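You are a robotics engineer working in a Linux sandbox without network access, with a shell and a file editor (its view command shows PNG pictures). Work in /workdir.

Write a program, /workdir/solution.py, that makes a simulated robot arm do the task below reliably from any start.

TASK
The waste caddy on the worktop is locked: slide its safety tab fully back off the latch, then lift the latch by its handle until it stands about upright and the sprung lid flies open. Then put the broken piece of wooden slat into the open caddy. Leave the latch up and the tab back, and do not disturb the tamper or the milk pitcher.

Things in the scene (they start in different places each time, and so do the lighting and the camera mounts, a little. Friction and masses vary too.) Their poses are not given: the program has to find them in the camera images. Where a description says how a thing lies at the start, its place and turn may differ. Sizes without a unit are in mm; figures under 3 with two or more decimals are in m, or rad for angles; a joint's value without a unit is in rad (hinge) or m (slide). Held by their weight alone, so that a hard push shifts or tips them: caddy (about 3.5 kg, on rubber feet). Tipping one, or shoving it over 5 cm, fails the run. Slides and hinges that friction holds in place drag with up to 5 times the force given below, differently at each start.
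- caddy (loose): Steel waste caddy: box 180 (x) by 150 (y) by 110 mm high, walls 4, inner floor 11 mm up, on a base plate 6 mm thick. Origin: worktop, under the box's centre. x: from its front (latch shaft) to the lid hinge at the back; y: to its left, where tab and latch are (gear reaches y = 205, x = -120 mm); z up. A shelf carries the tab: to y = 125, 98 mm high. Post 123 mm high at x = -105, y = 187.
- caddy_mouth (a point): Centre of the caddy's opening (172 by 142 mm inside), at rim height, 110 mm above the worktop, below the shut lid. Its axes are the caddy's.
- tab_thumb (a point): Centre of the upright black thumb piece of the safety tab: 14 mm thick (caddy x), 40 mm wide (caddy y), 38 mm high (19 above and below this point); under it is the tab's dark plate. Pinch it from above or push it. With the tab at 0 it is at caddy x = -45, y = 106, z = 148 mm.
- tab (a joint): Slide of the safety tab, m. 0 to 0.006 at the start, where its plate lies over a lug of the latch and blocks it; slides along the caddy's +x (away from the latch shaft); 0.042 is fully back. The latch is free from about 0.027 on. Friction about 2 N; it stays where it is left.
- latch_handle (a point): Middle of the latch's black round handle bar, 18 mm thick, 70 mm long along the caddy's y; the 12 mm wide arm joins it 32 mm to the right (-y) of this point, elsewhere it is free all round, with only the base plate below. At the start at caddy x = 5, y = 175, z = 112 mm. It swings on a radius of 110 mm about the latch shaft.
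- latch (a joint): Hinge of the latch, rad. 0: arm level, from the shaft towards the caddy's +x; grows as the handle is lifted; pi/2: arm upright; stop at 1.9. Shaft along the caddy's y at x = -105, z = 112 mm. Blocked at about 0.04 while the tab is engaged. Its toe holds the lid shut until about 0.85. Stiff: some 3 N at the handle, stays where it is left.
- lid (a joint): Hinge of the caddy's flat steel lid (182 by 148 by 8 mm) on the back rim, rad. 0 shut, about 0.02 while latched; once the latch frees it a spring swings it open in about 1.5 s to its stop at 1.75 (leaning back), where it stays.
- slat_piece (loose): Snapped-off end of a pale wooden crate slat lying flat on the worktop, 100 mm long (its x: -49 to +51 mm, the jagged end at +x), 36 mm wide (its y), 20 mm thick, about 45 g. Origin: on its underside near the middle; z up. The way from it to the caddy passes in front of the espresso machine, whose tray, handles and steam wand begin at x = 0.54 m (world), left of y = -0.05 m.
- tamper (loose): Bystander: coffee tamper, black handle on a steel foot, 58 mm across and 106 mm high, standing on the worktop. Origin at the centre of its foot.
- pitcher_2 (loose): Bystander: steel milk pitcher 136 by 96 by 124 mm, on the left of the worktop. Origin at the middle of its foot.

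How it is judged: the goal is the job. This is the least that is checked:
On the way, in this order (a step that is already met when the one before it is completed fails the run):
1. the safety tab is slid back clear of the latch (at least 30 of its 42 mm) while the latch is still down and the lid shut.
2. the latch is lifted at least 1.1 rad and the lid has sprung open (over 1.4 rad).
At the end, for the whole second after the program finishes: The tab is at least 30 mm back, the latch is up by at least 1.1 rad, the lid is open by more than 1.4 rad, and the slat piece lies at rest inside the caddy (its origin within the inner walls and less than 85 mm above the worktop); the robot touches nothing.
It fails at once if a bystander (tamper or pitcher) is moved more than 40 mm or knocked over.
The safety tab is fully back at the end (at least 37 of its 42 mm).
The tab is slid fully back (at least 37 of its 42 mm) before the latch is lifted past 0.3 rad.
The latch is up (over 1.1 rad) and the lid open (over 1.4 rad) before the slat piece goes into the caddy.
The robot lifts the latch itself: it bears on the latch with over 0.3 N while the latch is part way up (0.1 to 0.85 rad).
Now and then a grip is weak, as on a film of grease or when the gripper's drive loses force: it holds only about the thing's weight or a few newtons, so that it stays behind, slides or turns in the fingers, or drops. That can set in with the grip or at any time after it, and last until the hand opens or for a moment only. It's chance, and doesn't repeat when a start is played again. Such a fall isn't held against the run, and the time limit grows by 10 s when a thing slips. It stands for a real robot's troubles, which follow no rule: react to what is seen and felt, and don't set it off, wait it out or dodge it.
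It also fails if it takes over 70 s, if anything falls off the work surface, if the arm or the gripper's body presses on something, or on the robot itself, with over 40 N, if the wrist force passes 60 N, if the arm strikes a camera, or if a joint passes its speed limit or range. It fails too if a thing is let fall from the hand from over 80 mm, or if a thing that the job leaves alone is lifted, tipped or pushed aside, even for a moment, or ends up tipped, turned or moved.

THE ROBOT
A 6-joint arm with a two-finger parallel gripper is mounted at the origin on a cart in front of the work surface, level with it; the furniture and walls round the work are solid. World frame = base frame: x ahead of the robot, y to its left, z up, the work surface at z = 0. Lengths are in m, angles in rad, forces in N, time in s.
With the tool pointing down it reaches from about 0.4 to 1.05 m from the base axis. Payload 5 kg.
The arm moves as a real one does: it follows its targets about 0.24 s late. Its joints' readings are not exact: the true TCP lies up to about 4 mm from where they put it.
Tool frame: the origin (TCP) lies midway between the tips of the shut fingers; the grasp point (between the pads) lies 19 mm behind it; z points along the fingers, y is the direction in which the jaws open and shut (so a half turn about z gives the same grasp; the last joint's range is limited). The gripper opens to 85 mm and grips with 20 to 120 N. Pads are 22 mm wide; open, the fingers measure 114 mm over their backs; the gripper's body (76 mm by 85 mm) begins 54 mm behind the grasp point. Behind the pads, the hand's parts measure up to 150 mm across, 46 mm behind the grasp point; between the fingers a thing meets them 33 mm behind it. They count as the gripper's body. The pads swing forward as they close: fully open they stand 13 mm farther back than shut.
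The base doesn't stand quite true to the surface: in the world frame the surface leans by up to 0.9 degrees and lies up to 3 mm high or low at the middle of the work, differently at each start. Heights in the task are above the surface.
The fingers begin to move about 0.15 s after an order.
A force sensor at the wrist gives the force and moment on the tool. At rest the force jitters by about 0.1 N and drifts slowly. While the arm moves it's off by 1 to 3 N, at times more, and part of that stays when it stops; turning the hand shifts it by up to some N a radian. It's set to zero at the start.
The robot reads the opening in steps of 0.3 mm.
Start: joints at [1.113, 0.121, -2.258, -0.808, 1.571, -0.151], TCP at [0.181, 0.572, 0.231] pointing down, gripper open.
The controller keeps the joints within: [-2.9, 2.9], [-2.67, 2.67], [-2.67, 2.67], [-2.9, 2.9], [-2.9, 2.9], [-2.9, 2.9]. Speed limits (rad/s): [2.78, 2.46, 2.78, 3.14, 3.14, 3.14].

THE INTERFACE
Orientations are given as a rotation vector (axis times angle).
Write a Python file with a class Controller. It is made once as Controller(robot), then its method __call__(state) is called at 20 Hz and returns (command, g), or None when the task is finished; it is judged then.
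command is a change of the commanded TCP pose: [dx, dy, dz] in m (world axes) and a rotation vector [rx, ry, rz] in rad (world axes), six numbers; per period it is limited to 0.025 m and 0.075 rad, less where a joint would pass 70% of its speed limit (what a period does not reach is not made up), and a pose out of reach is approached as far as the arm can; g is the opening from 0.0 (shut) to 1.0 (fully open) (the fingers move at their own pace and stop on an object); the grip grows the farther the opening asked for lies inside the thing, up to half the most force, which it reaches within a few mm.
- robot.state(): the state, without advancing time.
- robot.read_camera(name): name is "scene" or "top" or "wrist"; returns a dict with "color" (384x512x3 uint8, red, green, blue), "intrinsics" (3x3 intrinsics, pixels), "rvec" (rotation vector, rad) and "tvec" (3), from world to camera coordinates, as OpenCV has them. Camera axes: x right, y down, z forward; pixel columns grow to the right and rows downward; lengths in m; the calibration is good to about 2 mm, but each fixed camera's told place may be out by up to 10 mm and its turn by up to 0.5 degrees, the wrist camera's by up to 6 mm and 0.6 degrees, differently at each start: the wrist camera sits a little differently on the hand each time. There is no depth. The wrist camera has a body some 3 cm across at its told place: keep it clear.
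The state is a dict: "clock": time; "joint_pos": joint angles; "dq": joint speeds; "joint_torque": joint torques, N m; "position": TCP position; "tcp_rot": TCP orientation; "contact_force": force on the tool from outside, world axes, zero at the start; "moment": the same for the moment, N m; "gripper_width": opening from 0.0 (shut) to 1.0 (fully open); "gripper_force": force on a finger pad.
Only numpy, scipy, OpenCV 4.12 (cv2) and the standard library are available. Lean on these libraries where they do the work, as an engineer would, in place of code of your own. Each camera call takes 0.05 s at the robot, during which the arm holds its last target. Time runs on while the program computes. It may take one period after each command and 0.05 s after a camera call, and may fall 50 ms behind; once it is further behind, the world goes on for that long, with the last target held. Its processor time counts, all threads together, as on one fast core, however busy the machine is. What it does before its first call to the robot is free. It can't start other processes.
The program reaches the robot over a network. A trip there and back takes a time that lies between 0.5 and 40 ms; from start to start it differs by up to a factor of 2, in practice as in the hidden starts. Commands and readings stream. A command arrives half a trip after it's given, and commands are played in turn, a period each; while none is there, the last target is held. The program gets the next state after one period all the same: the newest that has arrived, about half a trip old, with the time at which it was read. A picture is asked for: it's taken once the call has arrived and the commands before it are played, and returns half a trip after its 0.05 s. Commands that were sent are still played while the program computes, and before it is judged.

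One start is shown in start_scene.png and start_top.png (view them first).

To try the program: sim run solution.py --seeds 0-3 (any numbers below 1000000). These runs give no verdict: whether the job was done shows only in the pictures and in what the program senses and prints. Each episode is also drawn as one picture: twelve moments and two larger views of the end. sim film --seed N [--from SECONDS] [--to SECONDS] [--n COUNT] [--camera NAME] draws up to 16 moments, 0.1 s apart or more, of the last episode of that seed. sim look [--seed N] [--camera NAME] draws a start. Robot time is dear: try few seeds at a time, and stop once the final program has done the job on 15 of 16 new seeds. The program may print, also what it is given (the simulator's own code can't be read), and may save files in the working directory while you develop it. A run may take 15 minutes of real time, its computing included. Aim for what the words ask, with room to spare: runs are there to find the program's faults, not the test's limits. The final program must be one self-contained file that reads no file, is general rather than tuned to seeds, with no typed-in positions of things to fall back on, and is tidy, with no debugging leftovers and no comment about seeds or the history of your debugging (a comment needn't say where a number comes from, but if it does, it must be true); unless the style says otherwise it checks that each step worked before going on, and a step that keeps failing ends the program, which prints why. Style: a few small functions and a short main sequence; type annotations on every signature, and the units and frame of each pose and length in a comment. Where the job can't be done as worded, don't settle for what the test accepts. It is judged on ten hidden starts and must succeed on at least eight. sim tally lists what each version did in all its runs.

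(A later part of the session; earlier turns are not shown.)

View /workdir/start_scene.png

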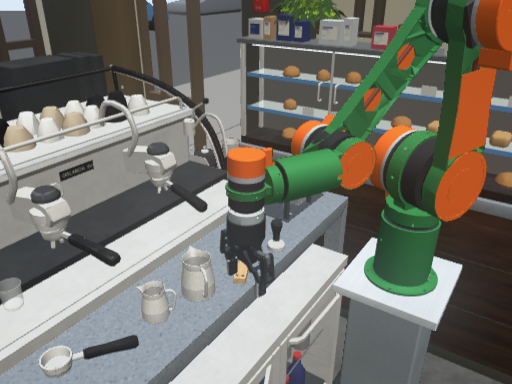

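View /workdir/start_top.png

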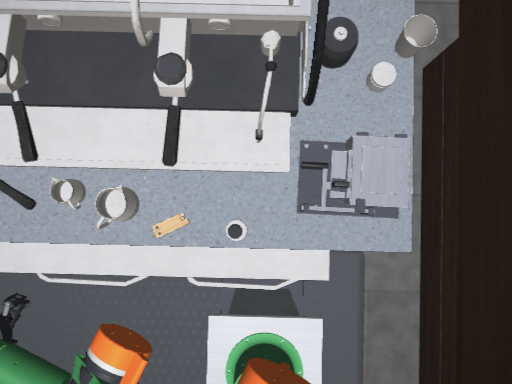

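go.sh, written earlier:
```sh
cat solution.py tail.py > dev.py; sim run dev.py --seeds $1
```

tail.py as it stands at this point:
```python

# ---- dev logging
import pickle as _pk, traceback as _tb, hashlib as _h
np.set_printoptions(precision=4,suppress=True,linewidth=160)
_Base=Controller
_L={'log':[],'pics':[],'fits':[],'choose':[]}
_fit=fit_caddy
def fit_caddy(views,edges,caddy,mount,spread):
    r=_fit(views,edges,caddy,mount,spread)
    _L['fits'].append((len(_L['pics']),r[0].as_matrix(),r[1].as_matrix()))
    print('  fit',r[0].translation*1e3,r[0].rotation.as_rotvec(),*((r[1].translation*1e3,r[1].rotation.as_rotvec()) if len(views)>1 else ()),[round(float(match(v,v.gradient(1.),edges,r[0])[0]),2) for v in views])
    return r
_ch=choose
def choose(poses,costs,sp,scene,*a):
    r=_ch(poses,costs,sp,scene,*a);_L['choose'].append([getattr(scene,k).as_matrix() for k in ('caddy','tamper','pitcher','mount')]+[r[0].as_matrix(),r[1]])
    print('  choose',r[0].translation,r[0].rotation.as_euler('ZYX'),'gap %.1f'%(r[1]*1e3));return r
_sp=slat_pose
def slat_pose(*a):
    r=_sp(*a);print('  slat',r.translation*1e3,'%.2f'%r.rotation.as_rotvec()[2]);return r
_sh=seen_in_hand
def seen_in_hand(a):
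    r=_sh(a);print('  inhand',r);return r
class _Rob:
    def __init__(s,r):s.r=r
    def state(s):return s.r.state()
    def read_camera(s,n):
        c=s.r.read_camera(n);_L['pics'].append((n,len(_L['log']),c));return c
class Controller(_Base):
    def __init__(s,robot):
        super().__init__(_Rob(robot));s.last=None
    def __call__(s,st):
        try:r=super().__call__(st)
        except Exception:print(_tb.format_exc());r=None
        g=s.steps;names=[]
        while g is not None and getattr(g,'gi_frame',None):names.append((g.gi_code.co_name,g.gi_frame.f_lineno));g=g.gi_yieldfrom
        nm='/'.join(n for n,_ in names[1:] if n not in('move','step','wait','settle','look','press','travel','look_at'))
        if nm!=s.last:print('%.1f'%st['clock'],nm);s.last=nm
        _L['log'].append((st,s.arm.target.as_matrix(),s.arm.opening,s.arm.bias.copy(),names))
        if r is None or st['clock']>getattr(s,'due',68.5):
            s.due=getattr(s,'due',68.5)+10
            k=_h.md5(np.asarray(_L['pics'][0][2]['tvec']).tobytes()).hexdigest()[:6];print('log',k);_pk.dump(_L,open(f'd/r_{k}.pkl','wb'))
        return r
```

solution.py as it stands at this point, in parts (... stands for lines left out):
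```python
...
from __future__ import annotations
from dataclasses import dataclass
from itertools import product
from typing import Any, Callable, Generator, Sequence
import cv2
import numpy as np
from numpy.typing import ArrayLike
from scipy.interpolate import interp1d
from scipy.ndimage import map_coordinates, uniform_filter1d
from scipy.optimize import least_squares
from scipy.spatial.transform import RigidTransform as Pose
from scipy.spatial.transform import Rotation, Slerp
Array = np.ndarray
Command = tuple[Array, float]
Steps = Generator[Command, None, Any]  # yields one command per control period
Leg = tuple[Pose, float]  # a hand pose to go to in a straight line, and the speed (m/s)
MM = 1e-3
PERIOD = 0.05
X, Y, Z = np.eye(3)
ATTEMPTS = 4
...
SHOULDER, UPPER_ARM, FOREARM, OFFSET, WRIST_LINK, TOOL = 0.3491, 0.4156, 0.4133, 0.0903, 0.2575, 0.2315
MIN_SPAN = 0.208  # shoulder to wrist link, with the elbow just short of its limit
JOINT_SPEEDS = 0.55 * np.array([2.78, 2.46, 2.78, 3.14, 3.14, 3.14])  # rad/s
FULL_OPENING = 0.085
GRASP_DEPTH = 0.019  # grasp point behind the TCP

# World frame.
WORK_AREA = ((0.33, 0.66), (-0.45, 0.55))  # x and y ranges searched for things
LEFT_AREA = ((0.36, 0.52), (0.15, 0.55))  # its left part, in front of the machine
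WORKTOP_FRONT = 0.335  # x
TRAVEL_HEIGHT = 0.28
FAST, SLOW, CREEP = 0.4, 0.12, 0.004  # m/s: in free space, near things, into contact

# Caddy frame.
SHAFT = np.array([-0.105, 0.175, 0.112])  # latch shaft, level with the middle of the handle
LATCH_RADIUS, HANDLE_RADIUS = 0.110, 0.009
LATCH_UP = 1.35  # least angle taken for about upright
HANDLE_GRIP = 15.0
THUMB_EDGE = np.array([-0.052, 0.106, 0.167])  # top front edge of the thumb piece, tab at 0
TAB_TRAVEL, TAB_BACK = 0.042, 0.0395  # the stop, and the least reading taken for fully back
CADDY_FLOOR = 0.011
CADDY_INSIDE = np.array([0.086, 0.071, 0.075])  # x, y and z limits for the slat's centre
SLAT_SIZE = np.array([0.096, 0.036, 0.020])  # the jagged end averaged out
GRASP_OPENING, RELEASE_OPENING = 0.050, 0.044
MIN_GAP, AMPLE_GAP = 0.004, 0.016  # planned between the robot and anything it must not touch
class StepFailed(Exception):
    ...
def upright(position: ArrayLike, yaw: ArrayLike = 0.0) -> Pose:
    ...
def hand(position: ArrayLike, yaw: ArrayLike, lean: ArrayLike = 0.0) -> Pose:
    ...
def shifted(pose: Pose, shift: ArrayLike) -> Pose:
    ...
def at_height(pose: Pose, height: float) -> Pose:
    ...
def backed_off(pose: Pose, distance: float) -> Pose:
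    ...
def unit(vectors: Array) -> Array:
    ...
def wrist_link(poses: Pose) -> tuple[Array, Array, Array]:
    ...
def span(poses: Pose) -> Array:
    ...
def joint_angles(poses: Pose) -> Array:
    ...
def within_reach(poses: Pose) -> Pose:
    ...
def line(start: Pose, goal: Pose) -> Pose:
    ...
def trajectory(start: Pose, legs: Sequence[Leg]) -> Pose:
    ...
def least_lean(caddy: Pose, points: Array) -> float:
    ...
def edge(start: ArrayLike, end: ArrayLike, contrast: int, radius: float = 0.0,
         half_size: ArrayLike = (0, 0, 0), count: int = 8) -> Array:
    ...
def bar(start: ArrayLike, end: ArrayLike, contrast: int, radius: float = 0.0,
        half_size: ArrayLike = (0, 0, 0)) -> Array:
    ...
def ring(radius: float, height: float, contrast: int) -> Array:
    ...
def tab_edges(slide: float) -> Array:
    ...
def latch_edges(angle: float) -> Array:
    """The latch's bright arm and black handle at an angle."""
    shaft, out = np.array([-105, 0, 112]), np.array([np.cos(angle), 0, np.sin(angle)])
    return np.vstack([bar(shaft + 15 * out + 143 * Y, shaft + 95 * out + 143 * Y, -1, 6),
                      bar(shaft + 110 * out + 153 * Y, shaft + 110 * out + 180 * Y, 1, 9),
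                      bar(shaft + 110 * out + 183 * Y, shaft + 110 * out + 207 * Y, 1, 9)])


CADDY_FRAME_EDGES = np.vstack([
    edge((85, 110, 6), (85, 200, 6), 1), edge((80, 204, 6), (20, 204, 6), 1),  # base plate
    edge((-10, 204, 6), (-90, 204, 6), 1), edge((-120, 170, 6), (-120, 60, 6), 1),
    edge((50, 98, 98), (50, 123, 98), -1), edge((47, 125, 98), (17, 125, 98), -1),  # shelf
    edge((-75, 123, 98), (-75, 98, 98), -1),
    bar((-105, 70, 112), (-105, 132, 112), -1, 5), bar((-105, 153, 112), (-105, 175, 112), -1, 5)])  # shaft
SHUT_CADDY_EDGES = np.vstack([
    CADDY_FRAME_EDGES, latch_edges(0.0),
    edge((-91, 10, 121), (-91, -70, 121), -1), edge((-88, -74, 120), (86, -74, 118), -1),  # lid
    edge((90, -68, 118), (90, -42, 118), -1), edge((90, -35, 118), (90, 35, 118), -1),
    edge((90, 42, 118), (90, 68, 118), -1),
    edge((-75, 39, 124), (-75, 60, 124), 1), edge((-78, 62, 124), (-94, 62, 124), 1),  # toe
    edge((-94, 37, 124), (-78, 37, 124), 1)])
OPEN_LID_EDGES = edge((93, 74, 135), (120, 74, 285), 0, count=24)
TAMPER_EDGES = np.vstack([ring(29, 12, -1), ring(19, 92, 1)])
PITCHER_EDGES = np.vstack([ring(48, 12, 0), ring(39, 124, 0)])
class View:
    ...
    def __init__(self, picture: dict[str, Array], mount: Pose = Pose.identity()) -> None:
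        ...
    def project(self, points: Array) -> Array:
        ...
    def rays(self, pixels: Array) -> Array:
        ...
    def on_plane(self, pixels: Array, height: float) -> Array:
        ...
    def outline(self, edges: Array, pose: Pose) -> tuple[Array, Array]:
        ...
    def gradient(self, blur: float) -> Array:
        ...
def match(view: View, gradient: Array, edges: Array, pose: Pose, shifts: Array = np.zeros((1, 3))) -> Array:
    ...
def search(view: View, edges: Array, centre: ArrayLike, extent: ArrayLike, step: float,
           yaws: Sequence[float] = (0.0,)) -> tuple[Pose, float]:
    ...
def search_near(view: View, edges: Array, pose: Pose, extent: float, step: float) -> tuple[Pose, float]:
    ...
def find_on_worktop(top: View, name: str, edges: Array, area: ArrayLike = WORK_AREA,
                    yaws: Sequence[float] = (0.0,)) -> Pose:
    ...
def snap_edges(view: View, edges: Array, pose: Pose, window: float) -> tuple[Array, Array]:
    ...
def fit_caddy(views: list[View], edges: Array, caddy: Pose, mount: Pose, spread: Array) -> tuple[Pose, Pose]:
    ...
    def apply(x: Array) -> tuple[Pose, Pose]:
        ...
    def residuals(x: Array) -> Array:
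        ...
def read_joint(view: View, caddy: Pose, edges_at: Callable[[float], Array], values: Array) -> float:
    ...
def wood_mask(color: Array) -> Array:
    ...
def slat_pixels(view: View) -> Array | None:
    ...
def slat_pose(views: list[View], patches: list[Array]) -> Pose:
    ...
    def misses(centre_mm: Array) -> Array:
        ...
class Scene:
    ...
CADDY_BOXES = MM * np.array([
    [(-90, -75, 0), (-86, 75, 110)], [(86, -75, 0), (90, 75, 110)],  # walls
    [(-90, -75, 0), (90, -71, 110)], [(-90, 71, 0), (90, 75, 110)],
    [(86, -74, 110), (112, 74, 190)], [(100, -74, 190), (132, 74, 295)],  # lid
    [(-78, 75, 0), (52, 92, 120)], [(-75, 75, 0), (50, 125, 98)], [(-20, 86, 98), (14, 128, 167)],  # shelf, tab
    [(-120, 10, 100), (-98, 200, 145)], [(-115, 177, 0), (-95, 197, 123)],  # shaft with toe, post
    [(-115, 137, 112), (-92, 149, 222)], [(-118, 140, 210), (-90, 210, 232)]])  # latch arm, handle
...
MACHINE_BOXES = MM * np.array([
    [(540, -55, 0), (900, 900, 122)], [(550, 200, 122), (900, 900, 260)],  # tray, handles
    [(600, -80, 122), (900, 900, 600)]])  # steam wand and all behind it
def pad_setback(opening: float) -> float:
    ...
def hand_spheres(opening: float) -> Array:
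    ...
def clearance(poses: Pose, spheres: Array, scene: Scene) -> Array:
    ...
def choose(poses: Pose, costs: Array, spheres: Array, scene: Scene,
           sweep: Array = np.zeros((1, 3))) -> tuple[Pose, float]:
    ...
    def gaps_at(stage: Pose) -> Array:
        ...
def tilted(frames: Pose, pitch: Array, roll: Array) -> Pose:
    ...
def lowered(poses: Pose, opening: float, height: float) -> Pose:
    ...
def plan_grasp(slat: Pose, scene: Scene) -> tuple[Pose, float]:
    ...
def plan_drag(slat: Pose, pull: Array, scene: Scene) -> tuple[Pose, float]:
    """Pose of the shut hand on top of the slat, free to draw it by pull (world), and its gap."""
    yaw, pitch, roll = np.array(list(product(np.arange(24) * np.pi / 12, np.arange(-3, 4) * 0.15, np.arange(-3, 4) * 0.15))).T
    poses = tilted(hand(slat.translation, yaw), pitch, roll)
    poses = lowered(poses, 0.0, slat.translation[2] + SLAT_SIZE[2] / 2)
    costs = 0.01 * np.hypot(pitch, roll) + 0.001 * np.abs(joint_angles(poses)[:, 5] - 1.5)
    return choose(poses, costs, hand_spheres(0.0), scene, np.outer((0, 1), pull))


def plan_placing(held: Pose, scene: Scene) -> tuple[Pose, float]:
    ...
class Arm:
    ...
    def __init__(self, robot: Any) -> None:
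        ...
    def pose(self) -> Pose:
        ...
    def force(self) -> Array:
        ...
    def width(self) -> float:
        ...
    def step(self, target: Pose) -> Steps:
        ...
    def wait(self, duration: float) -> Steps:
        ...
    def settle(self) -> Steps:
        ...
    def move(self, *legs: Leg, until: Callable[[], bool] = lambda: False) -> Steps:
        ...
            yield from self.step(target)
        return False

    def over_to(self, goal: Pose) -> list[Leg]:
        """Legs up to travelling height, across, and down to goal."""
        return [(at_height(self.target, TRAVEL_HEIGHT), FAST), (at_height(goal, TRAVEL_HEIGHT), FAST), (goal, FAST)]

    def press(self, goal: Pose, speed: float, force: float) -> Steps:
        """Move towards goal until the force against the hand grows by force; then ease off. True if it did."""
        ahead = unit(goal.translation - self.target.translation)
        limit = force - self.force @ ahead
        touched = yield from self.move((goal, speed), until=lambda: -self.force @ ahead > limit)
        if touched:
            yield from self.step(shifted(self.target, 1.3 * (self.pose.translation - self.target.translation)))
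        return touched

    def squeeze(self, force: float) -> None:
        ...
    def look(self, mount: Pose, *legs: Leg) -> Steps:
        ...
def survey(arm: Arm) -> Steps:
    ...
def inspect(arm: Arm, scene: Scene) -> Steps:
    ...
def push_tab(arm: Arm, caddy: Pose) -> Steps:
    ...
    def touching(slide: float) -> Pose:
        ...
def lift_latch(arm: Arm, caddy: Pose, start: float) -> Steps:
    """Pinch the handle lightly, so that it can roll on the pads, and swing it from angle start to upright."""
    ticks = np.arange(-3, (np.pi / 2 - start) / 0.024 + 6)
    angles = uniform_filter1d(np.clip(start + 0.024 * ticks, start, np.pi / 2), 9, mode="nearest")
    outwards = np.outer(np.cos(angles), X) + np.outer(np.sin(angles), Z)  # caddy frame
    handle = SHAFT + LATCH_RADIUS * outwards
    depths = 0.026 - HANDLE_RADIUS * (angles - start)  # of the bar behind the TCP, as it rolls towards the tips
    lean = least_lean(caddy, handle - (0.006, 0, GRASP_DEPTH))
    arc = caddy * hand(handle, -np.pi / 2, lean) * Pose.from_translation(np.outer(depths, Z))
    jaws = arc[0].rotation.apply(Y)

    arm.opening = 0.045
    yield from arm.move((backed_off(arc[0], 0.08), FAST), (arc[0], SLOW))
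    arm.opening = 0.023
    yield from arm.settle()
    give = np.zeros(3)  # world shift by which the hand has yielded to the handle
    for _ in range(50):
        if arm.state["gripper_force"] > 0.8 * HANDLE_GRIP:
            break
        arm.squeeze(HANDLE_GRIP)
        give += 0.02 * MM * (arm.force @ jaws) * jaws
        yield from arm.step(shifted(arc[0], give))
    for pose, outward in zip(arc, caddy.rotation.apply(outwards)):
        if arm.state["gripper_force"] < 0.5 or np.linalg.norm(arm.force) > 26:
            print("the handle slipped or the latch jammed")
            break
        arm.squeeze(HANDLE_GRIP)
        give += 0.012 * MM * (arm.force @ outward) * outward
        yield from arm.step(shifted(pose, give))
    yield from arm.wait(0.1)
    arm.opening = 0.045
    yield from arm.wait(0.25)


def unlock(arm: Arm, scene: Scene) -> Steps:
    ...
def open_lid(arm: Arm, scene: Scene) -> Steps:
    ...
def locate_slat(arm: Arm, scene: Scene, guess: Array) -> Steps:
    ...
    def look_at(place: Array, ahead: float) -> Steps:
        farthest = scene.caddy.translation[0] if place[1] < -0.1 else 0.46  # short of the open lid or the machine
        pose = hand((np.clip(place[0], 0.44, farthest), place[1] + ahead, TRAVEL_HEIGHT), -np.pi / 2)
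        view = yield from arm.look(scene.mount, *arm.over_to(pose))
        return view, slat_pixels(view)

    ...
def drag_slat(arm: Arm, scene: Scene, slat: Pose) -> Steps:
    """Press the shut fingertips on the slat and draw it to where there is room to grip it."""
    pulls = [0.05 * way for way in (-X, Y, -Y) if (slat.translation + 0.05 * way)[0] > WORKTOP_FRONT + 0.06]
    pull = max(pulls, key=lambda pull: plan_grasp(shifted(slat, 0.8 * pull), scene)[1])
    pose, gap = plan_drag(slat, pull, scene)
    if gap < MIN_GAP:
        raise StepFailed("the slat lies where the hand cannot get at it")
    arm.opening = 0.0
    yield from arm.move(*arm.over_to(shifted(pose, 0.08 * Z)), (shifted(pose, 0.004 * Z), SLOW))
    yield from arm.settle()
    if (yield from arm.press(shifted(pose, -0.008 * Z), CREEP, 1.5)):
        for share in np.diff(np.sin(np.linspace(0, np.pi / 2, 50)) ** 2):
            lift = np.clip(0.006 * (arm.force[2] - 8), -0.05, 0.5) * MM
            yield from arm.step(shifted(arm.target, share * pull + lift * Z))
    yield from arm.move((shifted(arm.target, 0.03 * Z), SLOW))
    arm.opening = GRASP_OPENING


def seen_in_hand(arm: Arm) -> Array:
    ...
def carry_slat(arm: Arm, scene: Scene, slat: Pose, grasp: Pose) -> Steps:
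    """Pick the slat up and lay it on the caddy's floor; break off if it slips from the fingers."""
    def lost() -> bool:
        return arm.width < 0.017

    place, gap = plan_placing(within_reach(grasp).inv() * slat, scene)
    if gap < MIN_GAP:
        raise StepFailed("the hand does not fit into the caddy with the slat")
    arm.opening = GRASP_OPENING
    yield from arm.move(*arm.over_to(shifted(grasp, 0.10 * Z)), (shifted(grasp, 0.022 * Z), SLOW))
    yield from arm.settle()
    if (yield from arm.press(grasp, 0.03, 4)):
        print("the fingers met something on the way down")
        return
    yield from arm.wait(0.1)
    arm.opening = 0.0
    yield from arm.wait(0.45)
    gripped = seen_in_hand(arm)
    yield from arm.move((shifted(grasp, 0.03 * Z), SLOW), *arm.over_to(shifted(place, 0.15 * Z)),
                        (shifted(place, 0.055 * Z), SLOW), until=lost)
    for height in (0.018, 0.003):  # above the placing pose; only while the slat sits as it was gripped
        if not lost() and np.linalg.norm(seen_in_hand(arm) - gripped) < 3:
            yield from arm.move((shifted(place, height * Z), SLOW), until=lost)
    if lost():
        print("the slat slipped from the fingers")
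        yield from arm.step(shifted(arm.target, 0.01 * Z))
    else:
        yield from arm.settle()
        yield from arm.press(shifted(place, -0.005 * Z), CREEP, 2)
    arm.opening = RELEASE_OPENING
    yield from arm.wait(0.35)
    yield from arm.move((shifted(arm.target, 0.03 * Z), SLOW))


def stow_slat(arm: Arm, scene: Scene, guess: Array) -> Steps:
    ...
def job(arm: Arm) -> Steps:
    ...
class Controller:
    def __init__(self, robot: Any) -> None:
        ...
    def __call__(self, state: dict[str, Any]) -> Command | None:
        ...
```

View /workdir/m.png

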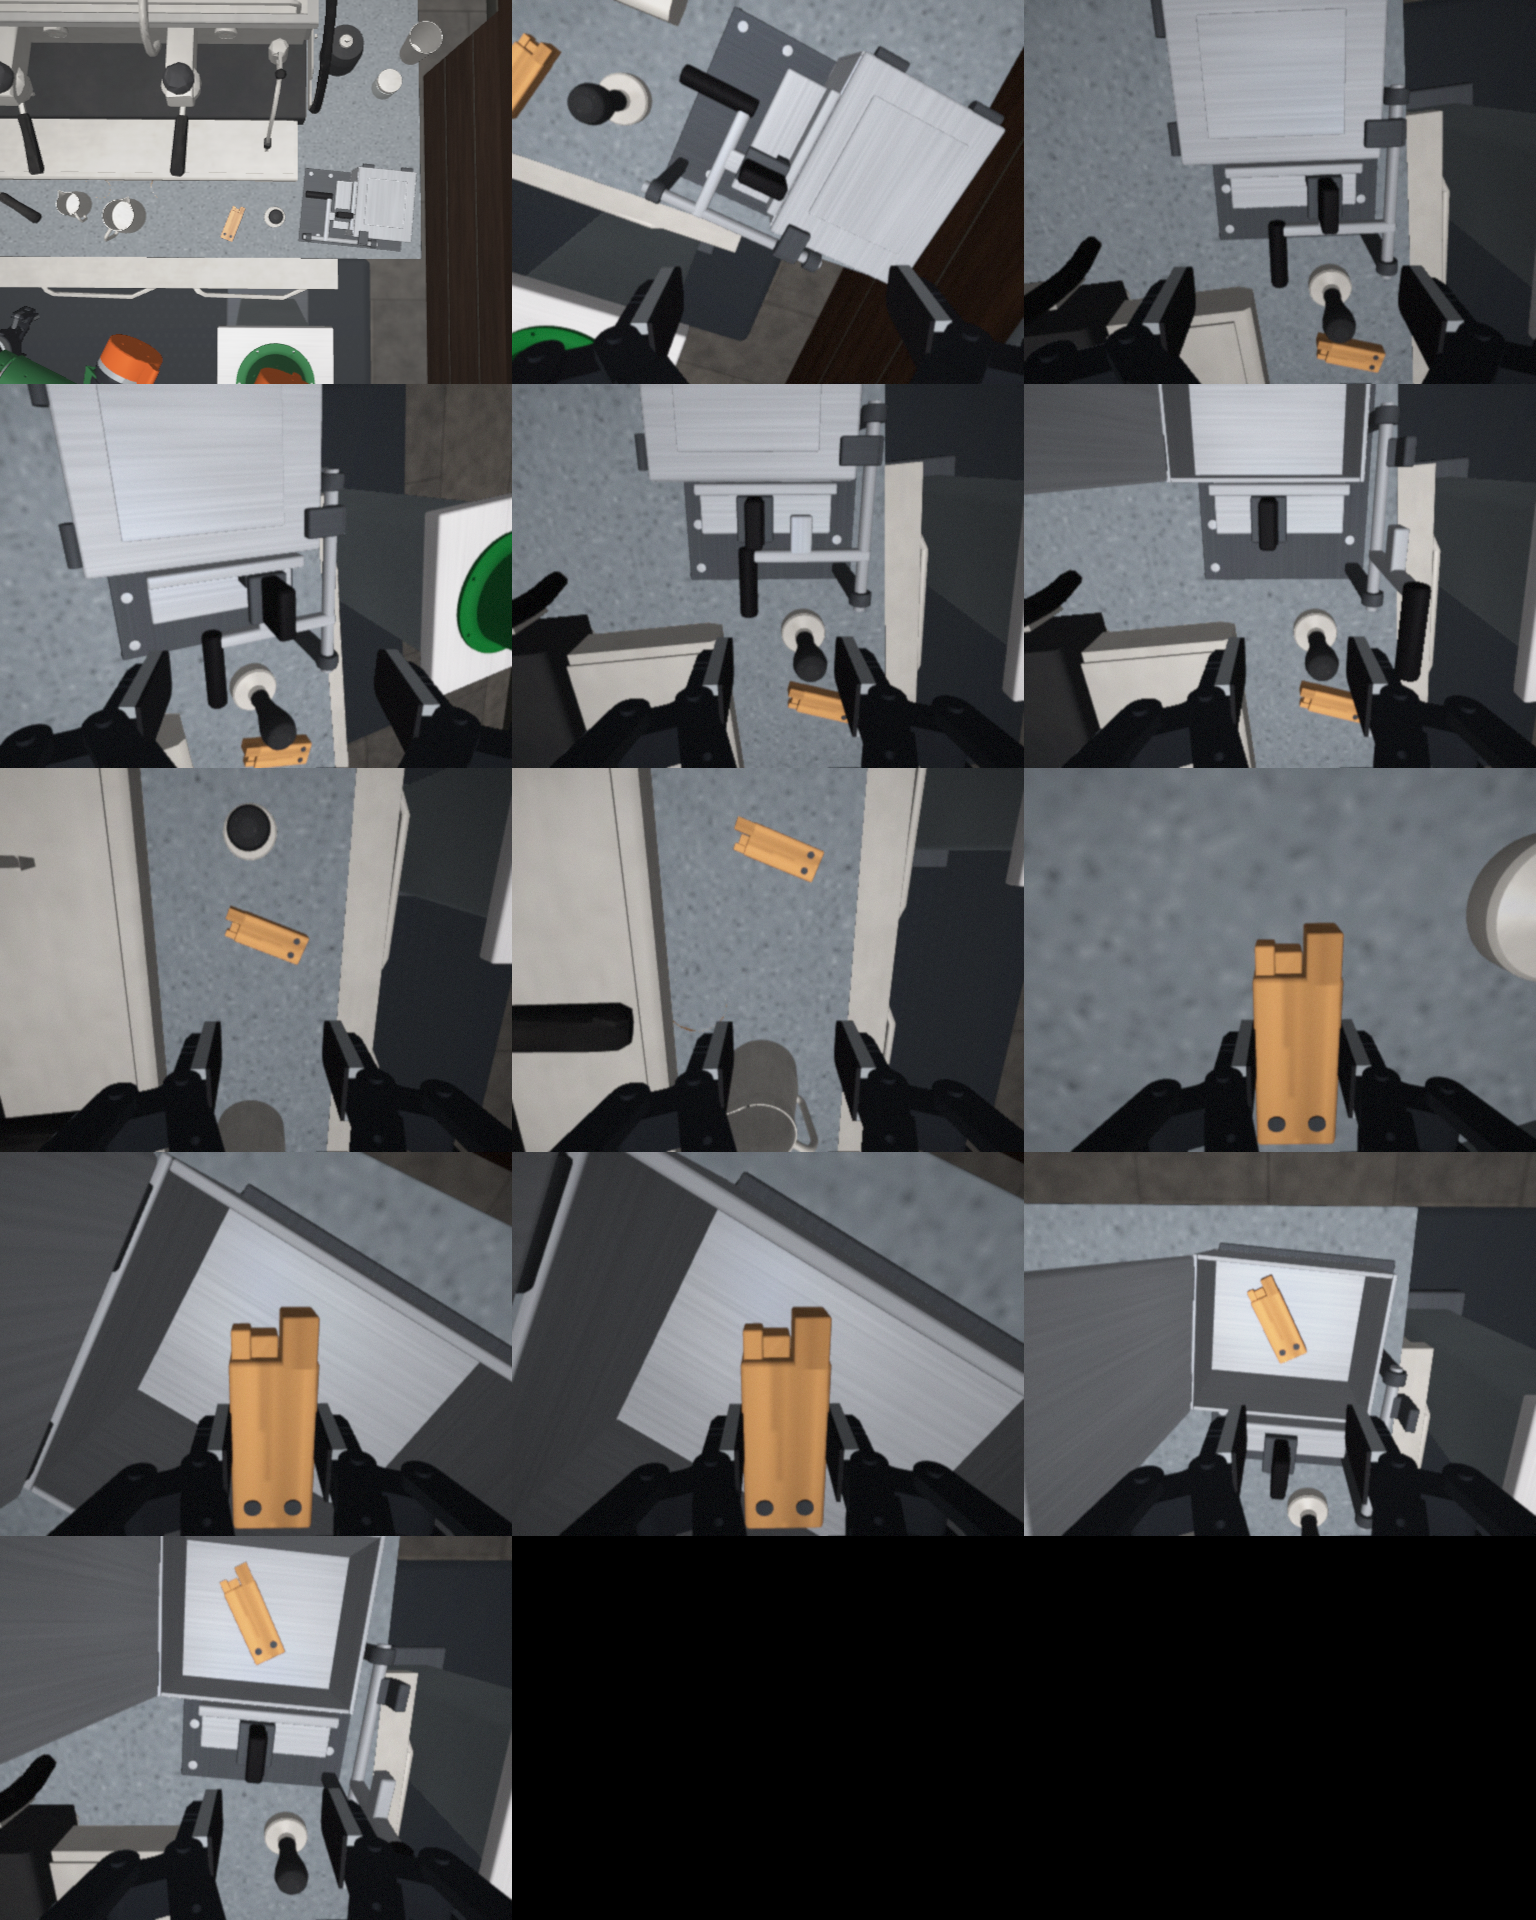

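```bash
cd /workdir; python3 - <<'E'
s=open('solution.py').read()
def rep(a,b):
    global s
    assert a in s,a
    s=s.replace(a,b)
rep("TRAVEL_HEIGHT = 0.28\nFAST, SLOW, CREEP = 0.4, 0.12, 0.004  # m/s: in free space, near things, into contact","TRAVEL_HEIGHT = 0.29\nFAST, SLOW, WARY, CREEP = 0.4, 0.12, 0.014, 0.004  # m/s: in the open, near things, if contact may come, into contact")
rep('''                      bar(shaft + 110 * out + 183 * Y, shaft + 110 * out + 207 * Y, 1, 9)])''','''                      bar(shaft + 110 * out + 183 * Y, shaft + 110 * out + 207 * Y, 1, 9),
                      edge(shaft + 110 * out + (3, 210, 0), shaft + 110 * out + (-3, 210, 0), 1, half_size=(0, 0, 9))])''')
rep('''    for pose, outward in zip(arc, caddy.rotation.apply(outwards)):''','''    for pose, onward in zip(arc, caddy.rotation.apply(np.cross(outwards, Y))):''')
rep('''give += 0.012 * MM * (arm.force @ outward) * outward''','''give += 0.012 * MM * (arm.force - (arm.force @ onward) * onward)''')
rep('''    def press(self, goal: Pose, speed: float, force: float) -> Steps:
        """Move towards goal until the force against the hand grows by force; then ease off. True if it did."""''','''    def press(self, goal: Pose, speed: float, force: float, until: Callable[[], bool] = lambda: False) -> Steps:
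        """Move towards goal; stop and ease off if the force against the hand grows by force. True if stopped."""''')
rep("until=lambda: -self.force @ ahead > limit)","until=lambda: -self.force @ ahead > limit or until())")
rep('''    poses = lowered(poses, 0.0, slat.translation[2] + SLAT_SIZE[2] / 2)
''','''    poses = lowered(shifted(poses, -0.006 * unit(pull)), 0.0, slat.translation[2] + SLAT_SIZE[2] / 2)
''')
rep('''    if (yield from arm.press(shifted(pose, -0.008 * Z), CREEP, 1.5)):
        for share in np.diff(np.sin(np.linspace(0, np.pi / 2, 50)) ** 2):
            lift = np.clip(0.006 * (arm.force[2] - 8), -0.05, 0.5) * MM
            yield from arm.step(shifted(arm.target, share * pull + lift * Z))
''','''    if (yield from arm.move((shifted(pose, -0.008 * Z), CREEP), until=lambda: arm.force[2] > 1.5)):
        for share in np.diff(np.sin(np.linspace(0, np.pi / 2, 56)) ** 2):
            lift = 0.01 * MM * (arm.force[2] - 12)
            yield from arm.step(shifted(arm.target, share * pull + lift * Z))
''')
rep("pulls = [0.05 * way for way in (-X, Y, -Y) if (slat.translation + 0.05 * way)[0] > WORKTOP_FRONT + 0.06]","pulls = [0.06 * Y, -0.06 * Y] + [-0.06 * X] * bool(slat.translation[0] > WORKTOP_FRONT + 0.12)")
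rep("shifted(slat, 0.8 * pull)","shifted(slat, 0.7 * pull)")
rep("arm.press(grasp, 0.03, 4)","arm.press(grasp, WARY, 3)")
rep("(shifted(grasp, 0.022 * Z), SLOW)","(shifted(grasp, 0.020 * Z), SLOW)")
a=s.index("    for height in (0.018");b=s.index("    arm.opening = RELEASE_OPENING\n    yield from arm.wait(0.35)")
s=s[:a]+'''    if not lost() and np.linalg.norm(seen_in_hand(arm) - gripped) < 3:  # else it may hang low
        yield from arm.move((shifted(place, 0.020 * Z), SLOW), until=lost)
    yield from arm.settle()
    if not (yield from arm.press(shifted(place, 0.003 * Z), WARY, 2.5, until=lost)):
        yield from arm.press(shifted(place, -0.005 * Z), CREEP, 2)
    if lost():
        print("the slat slipped from the fingers")
'''+s[b:]
rep("place[1] + ahead, TRAVEL_HEIGHT)","place[1] + ahead, TRAVEL_HEIGHT)")
open('solution.py','w').write(s)
E
cat > off5.py <<'E'
import pickle,sys,numpy as np
from solution import *
for k in sys.argv[1:]:
    L=pickle.load(open(f'd/r_{k}.pkl','rb'))
    for n,C,m in L['fits'][1:]:
        v=View(L['pics'][n-1][2],Pose.from_matrix(L['fits'][0][2]));print(k,read_joint(v,Pose.from_matrix(C),latch_edges,np.arange(-.2,1.9,.015)))
E
python3 off5.py ee960a af9760; sh go.sh 9,20,36,100,101,102 | grep -v -e inhand -e drawn
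```

```text
ee960a -0.06499999999999989
ee960a 1.5700000000000016
af9760 -0.04999999999999988
af9760 1.5700000000000016
seed 9: ran (60.74 s, 3.68 s of it while the program computed)
  peaks (forces smoothed over 0.04 s; joint_speed as a share of its limit): {'wrist_N': 20.44, 'joint_speed': 0.59}
  printed:
    0.0 survey
      fit [ 546.1994 -318.7838    0.047 ] [-0.0122  0.0134  0.1248] [-2.4832 -3.2889  1.8316] [-0.007  -0.0019 -0.0016] [0.71, 0.63, 0.51]
    8.2 unlock/push_tab
    14.6 unlock/inspect
      fit [ 546.8799 -319.7178    0.3219] [-0.0124  0.013   0.1295] [0.68]
    tab at 42.5 mm, latch at 0.04 rad, lid match 0.04
    16.0 open_lid/lift_latch
    23.3 open_lid/inspect
      fit [ 547.9973 -319.5273    0.5008] [-0.0127  0.0126  0.1226] [0.71]
    tab at 42.5 mm, latch at 1.60 rad, lid match 0.70
    24.8 stow_slat/locate_slat
      slat [513.8491 208.3869   7.2945] -1.33
      choose [0.5138 0.2084 0.0017] [-1.3342 -0.15    3.1416] gap -14.2
      choose [0.5138 0.2504 0.0017] [-1.3342 -0.15    3.1416] gap -14.2
      choose [0.5138 0.1664 0.0017] [-1.3342 -0.15    3.1416] gap -14.2
      choose [0.4718 0.2084 0.0038] [-1.3342  0.     -2.9916] gap 14.5
      choose [0.5198 0.2084 0.0235] [-1.309  -0.3    -2.6916] gap 11.5
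    28.1 stow_slat/drag_slat
    37.3 stow_slat/locate_slat
      slat [455.1176 207.9517   8.2594] -1.22
      choose [0.4551 0.208  0.001 ] [-1.2185  0.      3.1416] gap 17.6
      choose [ 0.5272 -0.3207  0.0245] [-1.4502  0.1381  2.9781] gap 9.2
    41.0 stow_slat/carry_slat
    56.4 stow_slat/locate_slat
      slat [ 530.5792 -321.9222   21.3242] -1.47
    done: tab back, latch up, lid open, slat in the caddy
    59.4 
    log ad8eac
seed 20: ran (46.88 s, 2.18 s of it while the program computed)
  peaks (forces smoothed over 0.04 s; joint_speed as a share of its limit): {'wrist_N': 19.72, 'joint_speed': 0.56}
  printed:
    0.0 survey
      fit [ 558.8974 -289.0205    2.4934] [-0.0119 -0.0039  0.0478] [-0.6164 -2.9974  1.3029] [ 0.0015  0.0015 -0.0004] [0.69, 0.62, 0.49]
    7.9 unlock/push_tab
    14.2 unlock/inspect
      fit [ 559.1628 -290.2826    2.9866] [-0.0116 -0.0042  0.0542] [0.59]
    tab at 42.5 mm, latch at 0.04 rad, lid match 0.03
    15.5 open_lid/lift_latch
    23.3 open_lid/inspect
      fit [ 559.9395 -290.101     3.3277] [-0.0116 -0.0046  0.0562] [0.63]
    tab at 42.5 mm, latch at 1.56 rad, lid match 0.54
    24.7 stow_slat/locate_slat
      slat [479.3189  49.0724  11.2659] 0.15
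      choose [0.4793 0.0491 0.0094] [ 0.1485 -0.15    2.9916] gap 10.1
      choose [ 0.5398 -0.2903  0.0368] [-1.514   0.1383  2.9959] gap 17.0
    27.6 stow_slat/carry_slat
    42.6 stow_slat/locate_slat
      slat [ 539.1978 -290.6823   24.6394] -1.46
    done: tab back, latch up, lid open, slat in the caddy
    45.5 
    log eeea3a
seed 36: ran (51.56 s, 2.54 s of it while the program computed)
  peaks (forces smoothed over 0.04 s; joint_speed as a share of its limit): {'wrist_N': 15.05, 'joint_speed': 0.51}
  printed:
    0.0 survey
      fit [ 540.574  -302.6385    1.2414] [-0.002   0.0108  0.0085] [-1.4461 -0.2026 -2.3125] [-0.0033 -0.0026  0.0036] [0.72, 0.63, 0.54]
    8.0 unlock/push_tab
    14.2 unlock/inspect
      fit [ 540.1738 -306.3708    1.61  ] [-0.0021  0.0104  0.0079] [0.65]
    tab at 42.0 mm, latch at 0.12 rad, lid match 0.03
    15.6 open_lid/lift_latch
    22.9 open_lid/inspect
      fit [ 540.2673 -306.4584    1.6608] [-0.0023  0.0101  0.0089] [0.66]
    tab at 42.0 mm, latch at 1.56 rad, lid match 0.69
    24.3 stow_slat/locate_slat
      slat [443.1406 308.1234  11.3632] -0.34
      choose [0.4658 0.3001 0.0095] [ 2.7997 -0.15    2.9916] gap 14.6
      choose [ 0.5205 -0.283   0.0425] [-1.5634  0.1477  2.9814] gap 17.8
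    27.9 stow_slat/carry_slat
    47.3 stow_slat/locate_slat
      slat [ 521.1294 -308.3828   20.1409] 1.56
    done: tab back, latch up, lid open, slat in the caddy
    50.2 
    log 5075ed
seed 100: ran (45.88 s, 2.25 s of it while the program computed)
  peaks (forces smoothed over 0.04 s; joint_speed as a share of its limit): {'wrist_N': 22.03, 'joint_speed': 0.54}
  printed:
    0.0 survey
      fit [ 544.683  -304.5166   -1.8038] [-0.0043  0.0115 -0.0992] [ 0.5186 -5.652  -0.6435] [-0.0008 -0.0026 -0.0038] [0.69, 0.61, 0.54]
    8.0 unlock/push_tab
    14.1 unlock/inspect
      fit [ 544.3096 -306.8928   -1.5499] [-0.0045  0.0111 -0.0979] [0.63]
    tab at 42.5 mm, latch at 0.12 rad, lid match 0.02
    15.5 open_lid/lift_latch
    22.8 open_lid/inspect
      fit [ 544.5019 -306.5729   -1.4472] [-0.0049  0.0108 -0.0976] [0.68]
    tab at 42.5 mm, latch at 1.57 rad, lid match 0.72
    24.4 stow_slat/locate_slat
      slat [410.3438 207.6813   9.9654] 0.79
      choose [0.4103 0.2077 0.0027] [-2.3531  0.      3.1416] gap 53.5
      choose [ 0.5447 -0.3065  0.0123] [-1.1448  0.0006  3.1298] gap 14.5
    27.7 stow_slat/carry_slat
    41.5 stow_slat/locate_slat
      slat [ 545.6351 -307.7024   20.6788] -1.15
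    done: tab back, latch up, lid open, slat in the caddy
    44.5 
    log 669afd
seed 101: ran (46.6 s, 2.23 s of it while the program computed)
  peaks (forces smoothed over 0.04 s; joint_speed as a share of its limit): {'wrist_N': 18.96, 'joint_speed': 0.56}
  printed:
    0.0 survey
      fit [ 565.999  -288.5735    0.4771] [-0.0095 -0.0044  0.0727] [ 0.0832 -5.1862  0.3987] [-0.0009 -0.0029 -0.0001] [0.75, 0.68, 0.55]
    8.0 unlock/push_tab
    14.1 unlock/inspect
      fit [ 566.8594 -289.8071    0.7715] [-0.0097 -0.0048  0.0764] [0.72]
    tab at 42.0 mm, latch at 0.04 rad, lid match 0.03
    15.5 open_lid/lift_latch
    22.8 open_lid/inspect
      fit [ 567.3839 -289.7081    0.9973] [-0.01   -0.0053  0.0779] [0.74]
    tab at 41.5 mm, latch at 1.60 rad, lid match 0.71
    24.3 stow_slat/locate_slat
      slat [430.9803 225.149    6.4648] 1.50
      choose [ 0.431   0.2251 -0.0008] [-1.6374  0.     -3.1416] gap 39.8
      choose [ 0.5787 -0.2882  0.0248] [-2.0151  0.1436 -2.9822] gap 14.7
    27.5 stow_slat/carry_slat
    42.2 stow_slat/locate_slat
      slat [ 578.4296 -288.4794   22.6956] 1.15
    done: tab back, latch up, lid open, slat in the caddy
    45.2 
    log 61ba90
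seed 102: ran (46.35 s, 2.12 s of it while the program computed)
  peaks (forces smoothed over 0.04 s; joint_speed as a share of its limit): {'wrist_N': 20.79, 'joint_speed': 0.57}
  printed:
    0.0 survey
      fit [ 516.6914 -299.4472   -6.1853] [-0.0029  0.0021 -0.0185] [ 0.1211  0.8935 -4.0998] [-0.0027 -0.0017  0.001 ] [0.72, 0.66, 0.5]
    7.8 unlock/push_tab
    14.3 unlock/inspect
      fit [ 516.9378 -299.9513   -6.0493] [-0.0027  0.0021 -0.0176] [0.68]
    tab at 42.5 mm, latch at 0.04 rad, lid match 0.02
    15.7 open_lid/lift_latch
    23.1 open_lid/inspect
      fit [ 517.0109 -300.0562   -6.0401] [-0.0027  0.0023 -0.016 ] [0.7]
    tab at 42.5 mm, latch at 1.57 rad, lid match 0.66
    24.5 stow_slat/locate_slat
      slat [455.997  155.3131   8.9376] 1.45
      choose [0.456  0.1553 0.0017] [-1.6915  0.     -3.1416] gap 14.8
      choose [ 0.5176 -0.2991  0.015 ] [-2.1105  0.1465  3.141 ] gap 13.7
    27.6 stow_slat/carry_slat
    41.8 stow_slat/locate_slat
      slat [ 517.7928 -299.8336   14.6129] 1.03
    done: tab back, latch up, lid open, slat in the caddy
    45.0 
    log 045a43
6 run
```

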